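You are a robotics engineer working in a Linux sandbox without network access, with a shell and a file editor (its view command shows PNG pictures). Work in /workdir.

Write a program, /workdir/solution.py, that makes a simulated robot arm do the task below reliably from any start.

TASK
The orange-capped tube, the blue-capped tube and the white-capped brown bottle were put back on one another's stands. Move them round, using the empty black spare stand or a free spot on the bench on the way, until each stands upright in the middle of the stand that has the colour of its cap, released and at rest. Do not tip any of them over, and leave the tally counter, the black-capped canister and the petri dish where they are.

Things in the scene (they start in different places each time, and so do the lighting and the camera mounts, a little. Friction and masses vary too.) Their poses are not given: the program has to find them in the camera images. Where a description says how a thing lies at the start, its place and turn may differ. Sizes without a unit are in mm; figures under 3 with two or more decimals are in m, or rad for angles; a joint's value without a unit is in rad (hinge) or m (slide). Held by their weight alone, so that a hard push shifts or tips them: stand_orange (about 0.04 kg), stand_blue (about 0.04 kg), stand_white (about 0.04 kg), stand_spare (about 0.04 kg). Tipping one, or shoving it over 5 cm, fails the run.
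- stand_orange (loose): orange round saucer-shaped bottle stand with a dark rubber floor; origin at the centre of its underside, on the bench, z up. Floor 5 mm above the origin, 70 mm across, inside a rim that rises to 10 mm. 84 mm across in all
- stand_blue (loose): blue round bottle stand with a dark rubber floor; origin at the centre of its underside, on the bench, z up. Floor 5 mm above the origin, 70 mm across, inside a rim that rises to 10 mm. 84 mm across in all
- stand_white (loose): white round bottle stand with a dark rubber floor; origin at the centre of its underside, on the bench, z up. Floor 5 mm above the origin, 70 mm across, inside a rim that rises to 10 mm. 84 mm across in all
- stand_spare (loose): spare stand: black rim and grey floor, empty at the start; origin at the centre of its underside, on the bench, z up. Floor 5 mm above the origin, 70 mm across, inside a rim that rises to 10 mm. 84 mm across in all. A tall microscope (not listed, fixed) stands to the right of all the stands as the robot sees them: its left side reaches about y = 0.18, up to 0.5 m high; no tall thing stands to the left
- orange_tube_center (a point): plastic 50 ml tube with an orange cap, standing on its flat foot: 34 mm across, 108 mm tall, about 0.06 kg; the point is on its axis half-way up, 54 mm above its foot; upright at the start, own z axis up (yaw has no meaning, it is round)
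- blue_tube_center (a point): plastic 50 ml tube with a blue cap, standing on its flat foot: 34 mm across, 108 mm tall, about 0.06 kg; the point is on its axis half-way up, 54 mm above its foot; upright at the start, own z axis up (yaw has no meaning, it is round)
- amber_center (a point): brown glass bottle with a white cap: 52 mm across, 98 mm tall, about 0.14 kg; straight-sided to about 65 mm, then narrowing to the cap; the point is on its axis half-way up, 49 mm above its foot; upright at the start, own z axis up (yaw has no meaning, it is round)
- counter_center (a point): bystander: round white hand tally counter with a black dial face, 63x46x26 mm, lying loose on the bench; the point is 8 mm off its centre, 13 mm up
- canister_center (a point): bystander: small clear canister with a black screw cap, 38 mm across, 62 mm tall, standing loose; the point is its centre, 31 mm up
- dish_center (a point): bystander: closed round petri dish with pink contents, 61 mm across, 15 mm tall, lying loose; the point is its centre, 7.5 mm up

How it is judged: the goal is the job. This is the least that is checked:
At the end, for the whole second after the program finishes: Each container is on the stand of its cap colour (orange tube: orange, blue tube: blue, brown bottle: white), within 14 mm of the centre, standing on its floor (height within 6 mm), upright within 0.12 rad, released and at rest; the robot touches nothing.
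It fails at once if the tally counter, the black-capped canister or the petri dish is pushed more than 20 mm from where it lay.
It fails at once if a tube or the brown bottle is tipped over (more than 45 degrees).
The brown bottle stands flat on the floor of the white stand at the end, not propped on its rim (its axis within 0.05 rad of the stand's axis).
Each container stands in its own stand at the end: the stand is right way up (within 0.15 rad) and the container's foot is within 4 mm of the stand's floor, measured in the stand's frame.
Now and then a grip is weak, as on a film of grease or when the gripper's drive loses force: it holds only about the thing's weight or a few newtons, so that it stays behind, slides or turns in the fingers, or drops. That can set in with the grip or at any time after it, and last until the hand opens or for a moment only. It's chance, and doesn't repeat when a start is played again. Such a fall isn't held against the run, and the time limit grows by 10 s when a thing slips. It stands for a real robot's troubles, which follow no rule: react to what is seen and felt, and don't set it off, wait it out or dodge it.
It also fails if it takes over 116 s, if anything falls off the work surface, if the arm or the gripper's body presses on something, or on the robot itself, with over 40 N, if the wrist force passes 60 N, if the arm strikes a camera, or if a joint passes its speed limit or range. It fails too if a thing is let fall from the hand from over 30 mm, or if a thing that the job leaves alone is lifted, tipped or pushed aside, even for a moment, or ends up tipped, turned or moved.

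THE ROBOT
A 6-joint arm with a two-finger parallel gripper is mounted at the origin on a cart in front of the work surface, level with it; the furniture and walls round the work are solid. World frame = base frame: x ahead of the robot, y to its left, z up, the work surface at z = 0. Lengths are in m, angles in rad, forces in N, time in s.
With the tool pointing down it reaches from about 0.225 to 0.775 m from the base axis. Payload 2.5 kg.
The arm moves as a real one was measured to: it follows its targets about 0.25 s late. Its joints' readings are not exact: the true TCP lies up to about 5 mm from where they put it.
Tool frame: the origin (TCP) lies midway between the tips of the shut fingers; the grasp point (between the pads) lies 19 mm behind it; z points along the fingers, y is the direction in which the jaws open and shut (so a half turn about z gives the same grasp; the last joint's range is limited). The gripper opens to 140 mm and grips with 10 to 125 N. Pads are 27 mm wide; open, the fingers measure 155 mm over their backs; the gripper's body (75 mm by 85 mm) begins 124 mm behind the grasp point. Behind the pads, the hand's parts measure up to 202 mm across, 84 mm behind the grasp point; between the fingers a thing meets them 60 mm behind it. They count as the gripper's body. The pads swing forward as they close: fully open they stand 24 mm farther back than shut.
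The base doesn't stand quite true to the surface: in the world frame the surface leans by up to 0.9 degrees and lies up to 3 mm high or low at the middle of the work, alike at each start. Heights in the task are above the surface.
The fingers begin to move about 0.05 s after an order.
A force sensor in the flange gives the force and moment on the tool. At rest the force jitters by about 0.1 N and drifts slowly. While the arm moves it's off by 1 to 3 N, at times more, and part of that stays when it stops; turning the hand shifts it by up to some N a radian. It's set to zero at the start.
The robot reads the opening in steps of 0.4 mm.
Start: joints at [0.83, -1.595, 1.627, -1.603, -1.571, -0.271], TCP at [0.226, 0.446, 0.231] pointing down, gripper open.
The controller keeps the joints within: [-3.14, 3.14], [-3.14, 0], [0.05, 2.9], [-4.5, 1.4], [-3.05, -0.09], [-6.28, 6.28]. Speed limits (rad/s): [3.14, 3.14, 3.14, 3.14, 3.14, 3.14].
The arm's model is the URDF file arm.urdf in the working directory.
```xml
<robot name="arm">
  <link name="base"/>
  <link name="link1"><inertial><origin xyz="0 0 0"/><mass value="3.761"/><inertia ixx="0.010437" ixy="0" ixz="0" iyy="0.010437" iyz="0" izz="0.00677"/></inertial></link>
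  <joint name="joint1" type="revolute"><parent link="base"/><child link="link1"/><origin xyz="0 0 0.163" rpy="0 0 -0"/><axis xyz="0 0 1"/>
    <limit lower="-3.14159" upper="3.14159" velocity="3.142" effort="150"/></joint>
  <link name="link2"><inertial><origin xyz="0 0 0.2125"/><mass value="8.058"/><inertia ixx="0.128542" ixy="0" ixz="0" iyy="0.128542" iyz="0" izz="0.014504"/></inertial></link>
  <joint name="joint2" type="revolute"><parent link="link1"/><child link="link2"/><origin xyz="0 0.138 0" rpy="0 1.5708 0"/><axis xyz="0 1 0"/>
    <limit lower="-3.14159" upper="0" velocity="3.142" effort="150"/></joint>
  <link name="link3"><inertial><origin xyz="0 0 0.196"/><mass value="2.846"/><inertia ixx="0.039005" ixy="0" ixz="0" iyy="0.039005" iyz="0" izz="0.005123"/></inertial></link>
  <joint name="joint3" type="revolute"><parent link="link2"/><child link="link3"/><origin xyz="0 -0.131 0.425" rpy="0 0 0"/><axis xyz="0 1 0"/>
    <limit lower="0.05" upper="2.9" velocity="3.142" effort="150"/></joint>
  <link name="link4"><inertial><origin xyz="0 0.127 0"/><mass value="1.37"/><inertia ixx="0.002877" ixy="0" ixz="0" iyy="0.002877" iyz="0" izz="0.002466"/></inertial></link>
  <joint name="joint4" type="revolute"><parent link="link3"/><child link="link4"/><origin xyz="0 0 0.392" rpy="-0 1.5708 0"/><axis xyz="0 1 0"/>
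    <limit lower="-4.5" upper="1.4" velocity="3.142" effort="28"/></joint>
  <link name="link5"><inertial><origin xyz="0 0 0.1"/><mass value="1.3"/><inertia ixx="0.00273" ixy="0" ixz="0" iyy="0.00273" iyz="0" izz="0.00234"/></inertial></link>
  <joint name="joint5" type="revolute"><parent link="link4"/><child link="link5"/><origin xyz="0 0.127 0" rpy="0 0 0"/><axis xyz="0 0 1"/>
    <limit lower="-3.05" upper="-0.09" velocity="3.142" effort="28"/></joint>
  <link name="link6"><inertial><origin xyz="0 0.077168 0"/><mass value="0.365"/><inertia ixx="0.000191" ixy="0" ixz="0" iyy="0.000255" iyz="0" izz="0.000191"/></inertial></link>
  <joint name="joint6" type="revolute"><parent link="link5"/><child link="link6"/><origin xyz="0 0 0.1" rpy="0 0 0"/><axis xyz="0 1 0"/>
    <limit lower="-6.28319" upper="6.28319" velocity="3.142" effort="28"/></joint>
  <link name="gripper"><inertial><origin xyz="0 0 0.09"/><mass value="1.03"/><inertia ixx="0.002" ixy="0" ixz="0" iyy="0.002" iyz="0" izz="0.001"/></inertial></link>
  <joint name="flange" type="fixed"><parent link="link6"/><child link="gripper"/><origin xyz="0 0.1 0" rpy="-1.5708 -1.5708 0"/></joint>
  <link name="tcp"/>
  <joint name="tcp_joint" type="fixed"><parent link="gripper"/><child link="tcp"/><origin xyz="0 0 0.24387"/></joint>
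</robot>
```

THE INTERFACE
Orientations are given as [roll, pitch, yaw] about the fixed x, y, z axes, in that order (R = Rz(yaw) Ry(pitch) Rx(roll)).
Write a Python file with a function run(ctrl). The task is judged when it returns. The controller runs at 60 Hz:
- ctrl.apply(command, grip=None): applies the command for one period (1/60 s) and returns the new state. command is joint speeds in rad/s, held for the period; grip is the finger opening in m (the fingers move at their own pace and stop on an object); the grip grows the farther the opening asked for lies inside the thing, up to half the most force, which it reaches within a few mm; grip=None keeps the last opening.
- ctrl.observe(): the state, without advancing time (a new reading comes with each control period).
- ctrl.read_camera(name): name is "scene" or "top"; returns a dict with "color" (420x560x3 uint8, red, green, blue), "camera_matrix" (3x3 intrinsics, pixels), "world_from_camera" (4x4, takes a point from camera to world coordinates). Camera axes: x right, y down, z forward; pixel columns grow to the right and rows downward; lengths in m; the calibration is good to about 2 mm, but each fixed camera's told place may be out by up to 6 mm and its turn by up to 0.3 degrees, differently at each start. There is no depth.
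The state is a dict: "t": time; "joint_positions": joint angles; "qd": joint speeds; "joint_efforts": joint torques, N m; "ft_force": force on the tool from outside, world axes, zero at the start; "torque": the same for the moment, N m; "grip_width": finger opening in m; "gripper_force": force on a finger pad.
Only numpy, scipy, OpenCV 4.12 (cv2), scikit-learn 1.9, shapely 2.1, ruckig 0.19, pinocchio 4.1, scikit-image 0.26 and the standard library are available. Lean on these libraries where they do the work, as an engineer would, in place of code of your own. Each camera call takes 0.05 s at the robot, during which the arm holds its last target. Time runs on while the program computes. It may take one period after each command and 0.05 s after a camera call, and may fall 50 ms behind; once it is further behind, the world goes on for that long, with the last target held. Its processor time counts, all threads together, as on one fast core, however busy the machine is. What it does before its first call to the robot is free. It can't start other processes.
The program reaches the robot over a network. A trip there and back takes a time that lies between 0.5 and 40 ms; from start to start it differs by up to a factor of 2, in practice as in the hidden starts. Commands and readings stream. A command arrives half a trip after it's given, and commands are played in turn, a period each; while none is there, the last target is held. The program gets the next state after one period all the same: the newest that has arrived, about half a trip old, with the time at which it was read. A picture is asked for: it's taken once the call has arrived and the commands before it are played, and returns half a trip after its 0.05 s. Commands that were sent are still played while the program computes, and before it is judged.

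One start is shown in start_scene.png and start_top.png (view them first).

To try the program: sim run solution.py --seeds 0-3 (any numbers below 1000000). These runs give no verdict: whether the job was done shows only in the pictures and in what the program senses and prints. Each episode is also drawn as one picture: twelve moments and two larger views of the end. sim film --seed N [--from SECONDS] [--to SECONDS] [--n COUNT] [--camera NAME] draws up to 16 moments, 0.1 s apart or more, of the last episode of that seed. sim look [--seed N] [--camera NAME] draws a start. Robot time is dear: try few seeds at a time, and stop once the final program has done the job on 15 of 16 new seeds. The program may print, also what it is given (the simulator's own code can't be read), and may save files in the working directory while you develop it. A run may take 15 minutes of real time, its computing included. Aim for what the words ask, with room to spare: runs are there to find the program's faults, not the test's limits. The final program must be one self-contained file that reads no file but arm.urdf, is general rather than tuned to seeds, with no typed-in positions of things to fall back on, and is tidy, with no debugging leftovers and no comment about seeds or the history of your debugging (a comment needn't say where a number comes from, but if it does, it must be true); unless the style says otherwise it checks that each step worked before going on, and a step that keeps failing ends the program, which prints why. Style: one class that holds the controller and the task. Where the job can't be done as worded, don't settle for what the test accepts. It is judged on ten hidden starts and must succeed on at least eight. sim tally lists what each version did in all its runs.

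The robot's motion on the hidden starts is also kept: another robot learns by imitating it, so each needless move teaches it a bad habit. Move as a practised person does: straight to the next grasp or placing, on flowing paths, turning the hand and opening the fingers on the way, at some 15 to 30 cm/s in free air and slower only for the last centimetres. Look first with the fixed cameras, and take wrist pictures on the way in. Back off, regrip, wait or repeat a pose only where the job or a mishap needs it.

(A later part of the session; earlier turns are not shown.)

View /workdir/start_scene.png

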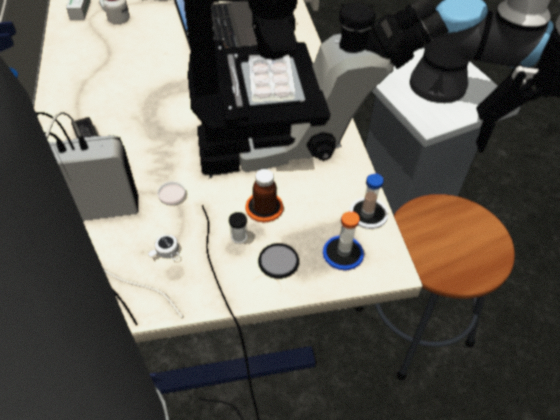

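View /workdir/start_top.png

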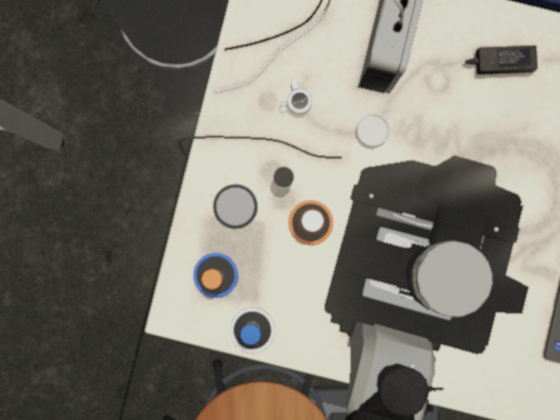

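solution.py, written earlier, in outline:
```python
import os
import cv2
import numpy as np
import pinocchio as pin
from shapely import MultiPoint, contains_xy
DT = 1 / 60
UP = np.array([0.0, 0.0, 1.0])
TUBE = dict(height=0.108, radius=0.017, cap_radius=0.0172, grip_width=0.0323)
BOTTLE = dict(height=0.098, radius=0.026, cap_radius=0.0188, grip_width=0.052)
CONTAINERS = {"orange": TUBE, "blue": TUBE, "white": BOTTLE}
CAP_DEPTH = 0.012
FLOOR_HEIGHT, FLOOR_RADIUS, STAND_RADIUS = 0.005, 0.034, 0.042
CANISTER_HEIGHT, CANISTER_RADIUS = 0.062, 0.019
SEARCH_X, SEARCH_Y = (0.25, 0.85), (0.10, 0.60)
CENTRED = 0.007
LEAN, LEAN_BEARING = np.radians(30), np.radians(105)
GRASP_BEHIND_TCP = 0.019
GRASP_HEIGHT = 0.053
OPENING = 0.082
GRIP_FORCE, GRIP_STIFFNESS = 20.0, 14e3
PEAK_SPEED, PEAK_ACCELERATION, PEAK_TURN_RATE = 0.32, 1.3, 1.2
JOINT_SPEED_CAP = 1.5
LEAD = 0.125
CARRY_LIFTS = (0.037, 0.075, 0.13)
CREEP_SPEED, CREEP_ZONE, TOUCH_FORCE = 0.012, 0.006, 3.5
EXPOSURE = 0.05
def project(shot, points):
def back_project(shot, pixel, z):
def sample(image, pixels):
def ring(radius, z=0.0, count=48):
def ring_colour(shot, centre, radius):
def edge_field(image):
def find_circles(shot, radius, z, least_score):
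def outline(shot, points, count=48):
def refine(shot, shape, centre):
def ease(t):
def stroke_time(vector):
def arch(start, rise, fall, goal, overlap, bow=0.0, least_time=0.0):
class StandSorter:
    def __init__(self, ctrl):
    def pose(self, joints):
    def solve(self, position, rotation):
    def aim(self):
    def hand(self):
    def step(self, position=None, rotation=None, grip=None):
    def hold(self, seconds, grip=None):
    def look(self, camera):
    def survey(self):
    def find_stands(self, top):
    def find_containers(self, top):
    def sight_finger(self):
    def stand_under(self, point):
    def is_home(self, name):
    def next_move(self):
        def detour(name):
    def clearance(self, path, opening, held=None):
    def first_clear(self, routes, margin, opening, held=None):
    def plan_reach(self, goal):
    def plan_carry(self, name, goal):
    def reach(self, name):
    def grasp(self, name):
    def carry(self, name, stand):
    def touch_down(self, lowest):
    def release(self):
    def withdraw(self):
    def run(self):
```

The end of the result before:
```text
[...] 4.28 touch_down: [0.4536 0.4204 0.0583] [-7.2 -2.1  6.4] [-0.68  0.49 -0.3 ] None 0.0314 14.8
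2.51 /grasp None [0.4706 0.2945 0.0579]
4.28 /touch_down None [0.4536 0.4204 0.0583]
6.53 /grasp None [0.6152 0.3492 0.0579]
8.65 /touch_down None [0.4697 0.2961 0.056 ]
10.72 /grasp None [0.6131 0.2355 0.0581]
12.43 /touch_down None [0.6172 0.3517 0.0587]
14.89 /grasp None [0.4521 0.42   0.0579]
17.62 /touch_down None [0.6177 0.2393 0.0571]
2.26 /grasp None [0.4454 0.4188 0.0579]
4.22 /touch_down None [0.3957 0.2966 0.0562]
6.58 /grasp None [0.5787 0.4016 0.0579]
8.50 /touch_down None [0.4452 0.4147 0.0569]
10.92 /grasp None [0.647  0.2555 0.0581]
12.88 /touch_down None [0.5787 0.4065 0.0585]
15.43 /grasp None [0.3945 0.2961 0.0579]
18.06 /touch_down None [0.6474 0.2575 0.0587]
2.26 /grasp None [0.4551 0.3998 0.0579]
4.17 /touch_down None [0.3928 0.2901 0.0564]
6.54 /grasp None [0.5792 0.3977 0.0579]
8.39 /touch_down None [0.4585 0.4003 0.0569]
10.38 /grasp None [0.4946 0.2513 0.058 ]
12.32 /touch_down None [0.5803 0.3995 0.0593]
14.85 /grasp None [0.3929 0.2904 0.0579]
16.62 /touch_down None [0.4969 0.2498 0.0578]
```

```bash
cd /workdir; cat > st.py <<'E'
import pickle,sys,numpy as np,cv2,solution as S,itertools
np.set_printoptions(precision=1,suppress=True,linewidth=200)
ims=[]
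for k in sys.argv[1:]:
    L=pickle.load(open(f'logs/s{k}.pkl','rb'));print('seed',k)
    for ph,c,st,sh,feet,stands,bias in L['pics']:
        sh['image']=sh['color'].astype(np.float32);p,R=sh['hand'];jaw=R[:,1]
        if 'finger' in sh:
            f=sh['finger'];print('  ',ph,'finger',f[0]*1e3,'jaw %.1f'%(f[1]*1e3),f[2].round(2).tolist(),end='')
            u=S.project(sh,p+f[0]);im=cv2.resize(cv2.getRectSubPix(sh['color'],(80,80),tuple(map(float,u-[0,10]))),None,fx=4,fy=4,interpolation=cv2.INTER_CUBIC);im=((im/255)**.7*255).astype(np.uint8)
            cs=[p+f[0]+x*R[:,0]+y*jaw+z*R[:,2] for x in (-.0135,.0135) for y in(.041,.0485) for z in(-.022,.012)]
            for q in S.outline(sh,np.array(cs),24)[0]:cv2.circle(im,tuple(((q-u+[0,10]+40)*4).astype(int).tolist()),1,(255,0,0),-1)
            ims.append(im)
        if ph.startswith('grasp') and c=='top':
            n=ph.split(':')[1];z=S.CONTAINERS[n];cap=S.refine(sh,S.ring(z['cap_radius']),feet[n]+S.UP*z['height'])
            print('  cap-hand jaw %.1f across %.1f; moved'%((cap-p)@jaw*1e3,(cap-p)@np.cross(S.UP,jaw)*1e3),(cap-feet[n])[:2]*1e3)
    for ph,g in itertools.groupby(L['steps'],lambda s:s[0]):
        if ph.startswith('carry'):
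            F=np.array([s[3]['gripper_force'] for s in g]);print('   ',ph,'F0 %.1f dev %.2f %.2f'%(F[0],F.min()-F[0],F.max()-F[0]))
ims=ims[:24]
while len(ims)%4:ims.append(0*ims[0])
cv2.imwrite('pics/z.png',np.vstack([np.hstack(ims[i:i+4]) for i in range(0,len(ims),4)])[...,::-1])
E
python st.py 0 1 2 3
```

View /workdir/pics/z.png

```text
seed 0
   reach:orange finger [0.5 7.5 0. ] jaw 2.1 [0.52, 1.04]  cap-hand jaw 0.8 across -0.0; moved [-1.2 -0.3]
   reach:blue finger [2.5 4.  0. ] jaw 3.4 [0.56, 0.97]  cap-hand jaw 1.6 across -0.1; moved [-1.7 -0.6]
   reach:white finger [-0.5 14.   0. ] jaw 3.1 [0.13, 1.02]  cap-hand jaw 0.7 across -0.1; moved [-2.2 -0.7]
   reach:orange finger [3.  1.5 0. ] jaw 3.3 [0.34, 0.56]  cap-hand jaw 4.0 across 1.0; moved [0.4 1.1]
    carry:orange,spare F0 15.5 dev 0.00 0.01
    carry:blue,blue F0 10.1 dev 0.00 0.50
    carry:white,white F0 10.8 dev -0.22 0.00
    carry:orange,orange F0 15.1 dev 0.00 0.01
seed 1
   reach:orange finger [-7.  14.5  0. ] jaw -4.2 [0.09, 0.94]  cap-hand jaw -2.9 across -3.3; moved [ 2.3 -3.2]
   reach:blue finger [-7. 16.  0.] jaw -2.6 [0.3, 0.89]  cap-hand jaw -5.8 across -0.1; moved [-3.1 -0.9]
   reach:white finger [-8. 16.  0.] jaw -3.6 [0.67, 1.48]  cap-hand jaw -4.8 across -0.0; moved [-1.1 -0.3]
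   reach:orange finger [-6.5 12.5  0. ] jaw -3.0 [0.22, 0.6]  cap-hand jaw -3.9 across 1.3; moved [-1.1  1. ]
    carry:orange,spare F0 5.5 dev 0.00 0.01
    carry:blue,blue F0 6.9 dev 0.00 0.01
    carry:white,white F0 14.7 dev -14.72 0.00
    carry:orange,orange F0 5.5 dev -0.00 0.01
seed 2
   reach:orange finger [ 0.5 15.5  0. ] jaw 3.3 [0.27, 0.47]  cap-hand jaw 4.3 across -3.3; moved [ 1.8 -2.7]
   reach:blue finger [ 0.5 16.   0. ] jaw 4.6 [0.06, 0.79]  cap-hand jaw 5.8 across 1.3; moved [0.8 1.6]
   reach:white finger [ 2.  12.5  0. ] jaw 5.2 [0.34, 1.53]  cap-hand jaw 2.4 across -0.4; moved [-2.4 -1.1]
   reach:orange finger [ 1.5 11.   0. ] jaw 4.3 [0.42, 1.45]  cap-hand jaw 1.8 across -0.9; moved [-2.2 -1.5]
    carry:orange,spare F0 8.6 dev 0.00 0.16
    carry:blue,blue F0 15.0 dev -0.01 0.00
    carry:white,white F0 14.5 dev -0.19 0.00
    carry:orange,orange F0 15.6 dev -0.01 0.01
seed 3
   reach:orange finger [-4.   8.5  0. ] jaw -2.4 [0.13, 0.91]  cap-hand jaw -1.7 across 0.9; moved [0.5 0.8]
   reach:blue finger [  1.5 -16.    0. ] jaw -2.7 [0.45, 0.8]  cap-hand jaw -1.4 across 2.1; moved [0.7 2.3]
   reach:white finger [-6.5 16.   0. ] jaw -2.1 [0.09, 0.4]  cap-hand jaw -4.5 across -0.3; moved [-2.1 -0.9]
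   reach:orange finger [-5.5  9.   0. ] jaw -3.0 [0.2, 1.11]  cap-hand jaw -4.4 across -0.5; moved [-1.3 -0.9]
    carry:orange,spare F0 24.7 dev -0.00 0.01
    carry:blue,blue F0 25.3 dev -0.02 0.00
    carry:white,white F0 16.3 dev -0.10 0.00
    carry:orange,orange F0 24.9 dev -0.01 0.02
```

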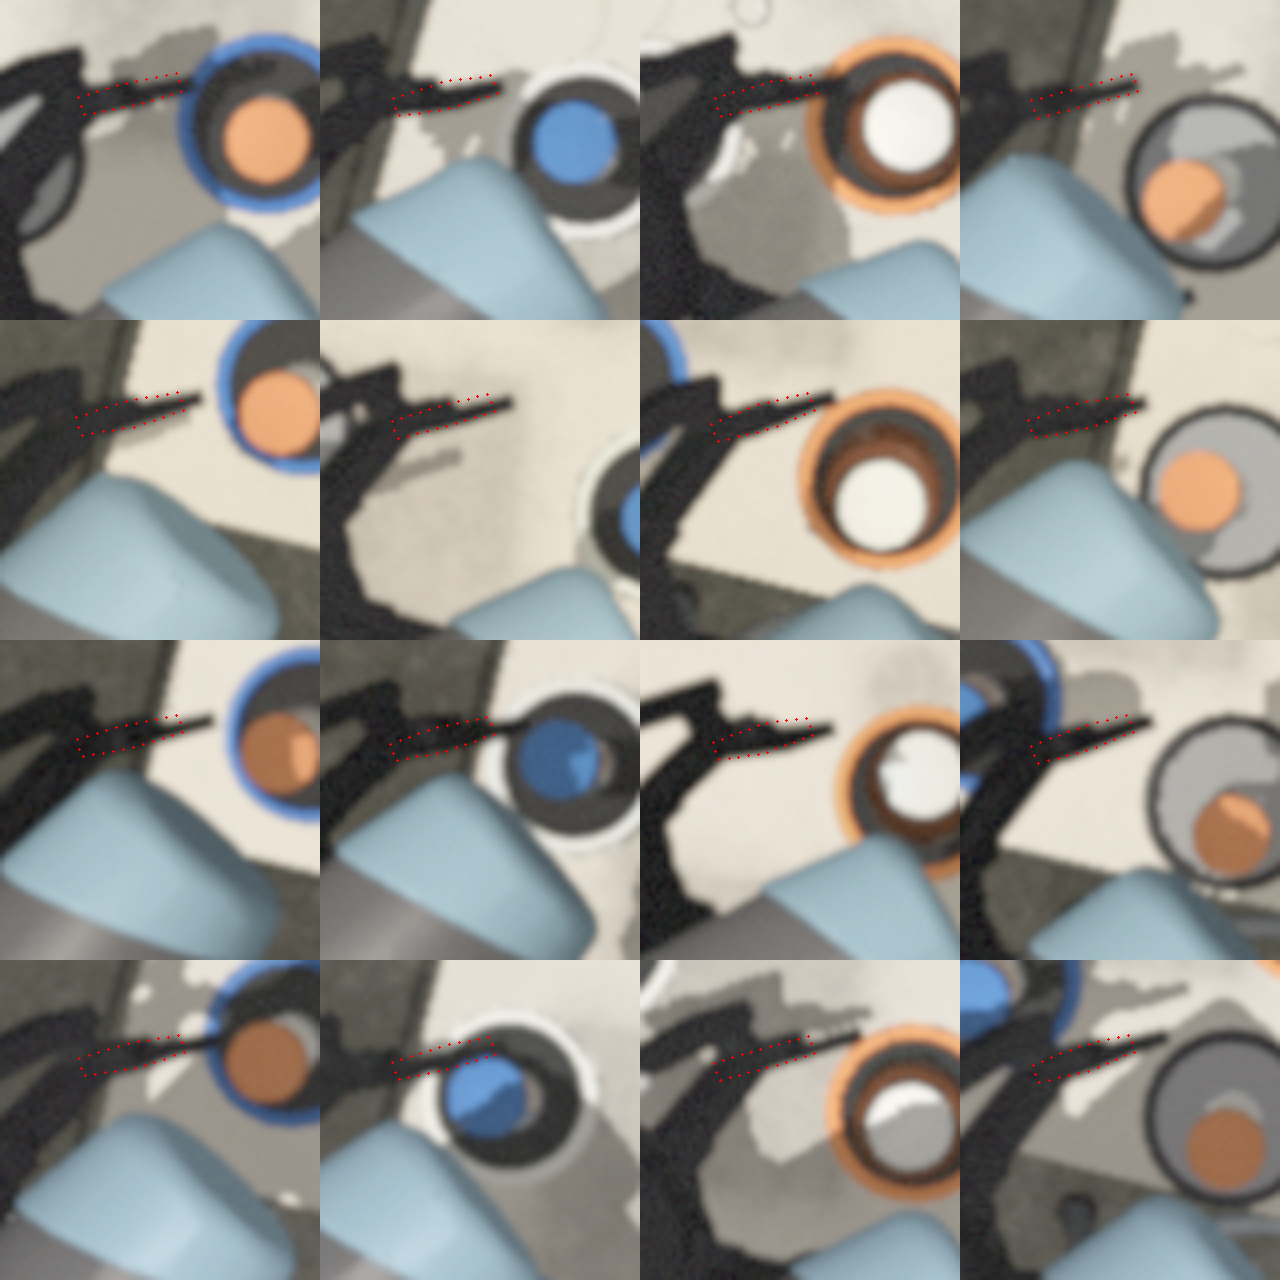

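```bash
cd /workdir; cat > t1.py <<'E'
import pickle,sys,numpy as np,cv2,solution as S
from solution import *
np.set_printoptions(precision=1,suppress=True,linewidth=200)
def likeness(name,c):
    r,g,b=np.moveaxis(c,-1,0);w=(r-b)/(r+b+10)
    if name=='white':return np.clip((r+g+b-240)/100,0,1)*np.clip((.25-abs(w))/.1,0,1)
    return np.clip(((w if name=='orange' else -w)-.1)/.1,0,1)
def match(shot,name,top,offs):
    r=CONTAINERS[name]['cap_radius'];px,n=outline(shot,top+np.vstack([ring(r),ring(r,-CAP_DEPTH)]),32)
    m=px+(project(shot,top+offs)-project(shot,top))[:,None]
    i,o=sample(shot['image'],m-1.2*n),sample(shot['image'],m+1.2*n)
    deep=sample(shot['image'],m-3*n)
    d=np.linalg.norm(i-o,axis=2)
    sc=(d/(d+40)*likeness(name,deep)).mean(1);b=sc.argmax();return offs[b],sc[b]
def grid(a,b,ra,rb):
    x,y=np.meshgrid(np.arange(ra[0],ra[1]+1e-6,.001),np.arange(rb[0],rb[1]+1e-6,.001));return np.outer(x,a)+np.outer(y,b)
G=lambda r:grid([1,0,0],[0,1,0],(-r,r),(-r,r))
def finger(top,w,th,z0,z1,io):
    position,rotation=top['hand'];jaw=rotation[:,1]
    corners=np.array([position+x*rotation[:,0]+y*jaw+z*rotation[:,2] for x in(-.0135,.0135) for y in(w/2,w/2+th) for z in(z0,z1)])
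    px,n=outline(top,corners);o=project(top,position);al=project(top,position+.001*rotation[:,2])-o
    f=n@al>-.5*np.linalg.norm(al);px,n=px[f],n[f]
    offs=grid(jaw/2,np.cross(UP,jaw)*2,(-.032,.032),(-.006,.006));m=px+(project(top,position+offs)-o)[:,None]
    g=np.log(cv2.cvtColor(top['image'],cv2.COLOR_RGB2GRAY)+5);i,ou=sample(g,m-io*n),sample(g,m+1.5*n)
    b=(ou-1.5*i).mean(1).argmax();return offs[b]@jaw*1e3,offs[b]@np.cross(UP,jaw)*1e3
if __name__=='__main__':
  ims=[]
  for k in range(4):
    L=pickle.load(open(f'logs/s{k}.pkl','rb'));print('seed',k)
    for ph,c,st,sh,feet,stands,bias in L['pics']:
        sh['image']=sh['color'].astype(np.float32);p,R=sh['hand'];jaw=R[:,1]
        if ph=='start':
            r=[match(sh,n,f+UP*CONTAINERS[n]['height'],G(.025)) for n,f in feet.items()];print(' align',[(o[:2]*1e3,round(float(s),2)) for o,s in r]);sft=np.median([o for o,_ in r],0)
        if 'finger' in sh: print(' ',ph,np.array([finger(sh,.082,*a) for a in((.0075,-.022,.012,1.2),(.006,-.01,.012,1),(.006,0,.012,1),(.005,0,.015,.8))]).ravel())
        if c=='scene' and ph[:5] in('grasp','carry'):
            sh['world_from_camera'][:3,3]-=sft
        if ph.startswith('grasp'):
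            n=ph.split(':')[1];t=feet[n]+UP*CONTAINERS[n]['height'];o,s=match(sh,n,t,G(.015));print('      ',c,'jaw %.1f across %.1f s %.2f'%((t+o-p)@jaw*1e3,o@np.cross(UP,jaw)*1e3,s),end='')
        if ph.startswith('carry'):
            n=ph.split(':')[1].split(',')[0];t=p+bias+UP*(CONTAINERS[n]['height']-GRASP_HEIGHT);o,s=match(sh,n,t,grid(UP,np.cross(UP,jaw),(-.04,.005),(-.008,.008)));print('   slide %.0f across %.0f s %.2f'%(-o[2]*1e3,o@np.cross(UP,jaw)*1e3,s))
            u=project(sh,p);im=cv2.resize(cv2.getRectSubPix(sh['color'],(70,70),tuple(map(float,u-[0,10]))),None,fx=3,fy=3,interpolation=cv2.INTER_CUBIC);ims.append(((im/255)**.7*255).astype(np.uint8))
  cv2.imwrite('pics/z.png',np.vstack([np.hstack(ims[i:i+8]) for i in range(0,len(ims),8)])[...,::-1])
E
python t1.py
```

View /workdir/pics/z.png

```text
seed 0
 align [(array([-8., -2.]), 0.5), (array([-11.,  -1.]), 0.75), (array([-11.,  -1.]), 0.72)]
  reach:orange [ 2.   8.   2.  10.   1.   4.   1.5  4. ]
       top jaw 0.1 across 0.5 s 0.81       scene jaw -0.1 across -0.4 s 0.66   slide -3 across 1 s 0.66
   slide -3 across 1 s 0.68
  reach:blue [3.  2.  3.  2.  3.  2.  3.5 4. ]
       top jaw 2.5 across 0.3 s 0.40       scene jaw 1.3 across -0.4 s 0.62   slide -2 across -3 s 0.62
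   slide -3 across -2 s 0.62
  reach:white [ 3.  12.   3.   8.   2.5  4.   3.   6. ]
       top jaw 0.8 across -0.4 s 0.85       scene jaw 0.5 across -5.5 s 0.63   slide -5 across -4 s 0.65
   slide -3 across -1 s 0.69
  reach:orange [ 3.  -0.   3.5  2.   3.5  0.   3.5  2. ]
       top jaw 3.2 across -4.1 s 0.25       scene jaw 1.1 across -0.4 s 0.63   slide -2 across 2 s 0.64
   slide -4 across 1 s 0.65
seed 1
 align [(array([ 9., -3.]), 0.67), (array([11., -2.]), 0.72), (array([11., -4.]), 0.71)]
  reach:orange [-4.  12.  -4.5 10.  -5.  10.  -4.5 12. ]
       top jaw -2.1 across -3.7 s 0.47       scene jaw -5.4 across -0.7 s 0.67   slide -2 across 0 s 0.67
   slide -1 across 1 s 0.69
  reach:blue [-3.  10.  -3.  10.  -3.  10.  -2.5 12. ]
       top jaw -5.7 across -0.2 s 0.77       scene jaw -5.2 across 1.7 s 0.67   slide -3 across 5 s 0.67
   slide -4 across -1 s 0.65
  reach:white [-3.  12.  -3.5 12.  -4.  10.  -3.5 12. ]
       top jaw -5.6 across 0.5 s 0.85       scene jaw -7.5 across 1.0 s 0.69   slide 11 across -5 s 0.45
   slide 1 across 1 s 0.53
  reach:orange [-3.5 12.  -3.  10.  -3.  10.  -2.5 12. ]
       top jaw 0.3 across -3.0 s 0.26       scene jaw -7.2 across 0.1 s 0.67   slide -5 across 2 s 0.68
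   slide -4 across 2 s 0.74
seed 2
 align [(array([-6., 10.]), 0.5), (array([-4.,  6.]), 0.69), (array([-2.,  6.]), 0.67)]
  reach:orange [ 3.5 12.   3.   4.   3.   4.   3.   6. ]
       top jaw 4.2 across -4.4 s 0.30       scene jaw 4.0 across -1.2 s 0.61   slide 2 across -7 s 0.61
   slide 2 across -6 s 0.67
  reach:blue [ 4.  12.   4.   8.   4.5 12.   4.5 10. ]
       top jaw 14.2 across 8.8 s 0.19       scene jaw 2.7 across 0.5 s 0.63   slide -3 across 2 s 0.63
   slide 2 across -2 s 0.60
  reach:white [ 5.  12.   4.5  6.   4.5  4.   5.   6. ]
       top jaw 2.9 across -0.4 s 0.82       scene jaw -6.1 across 16.4 s 0.50   slide -1 across 1 s 0.39
   slide -3 across -1 s 0.63
  reach:orange [ 4. 12.  4. 12.  4. 10.  4.  8.]
       top jaw 1.9 across -1.4 s 0.70       scene jaw 5.3 across -0.3 s 0.68   slide 1 across 0 s 0.65
   slide -2 across 4 s 0.61
seed 3
 align [(array([4., 2.]), 0.51), (array([4., 4.]), 0.73), (array([3., 4.]), 0.72)]
  reach:orange [-2.5 10.  -2.  -0.  -2.5  2.  -2.5 -2. ]
       top jaw -2.5 across -4.1 s 0.21       scene jaw -7.7 across -0.6 s 0.52   slide -5 across 1 s 0.51
   slide -5 across 1 s 0.49
  reach:blue [ -3.   -8.   -2.5 -12.   -2.5  -8.   -2.   -6. ]
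       top jaw 1.2 across 3.1 s 0.21       scene jaw -5.9 across -0.2 s 0.58   slide -5 across 2 s 0.60
   slide -5 across 1 s 0.51
  reach:white [-2.   6.  -2.5 -2.  -2.5 -2.  -2.5 -0. ]
       top jaw -4.4 across -0.4 s 0.83       scene jaw -8.2 across -6.7 s 0.46   slide -4 across -8 s 0.46
   slide -5 across 0 s 0.46
  reach:orange [-3.  10.  -3.  10.  -3.5  4.  -3.5  4. ]
       top jaw -5.2 across -0.4 s 0.63       scene jaw -5.0 across -3.6 s 0.54   slide -1 across -2 s 0.51
   slide -3 across 4 s 0.66
```

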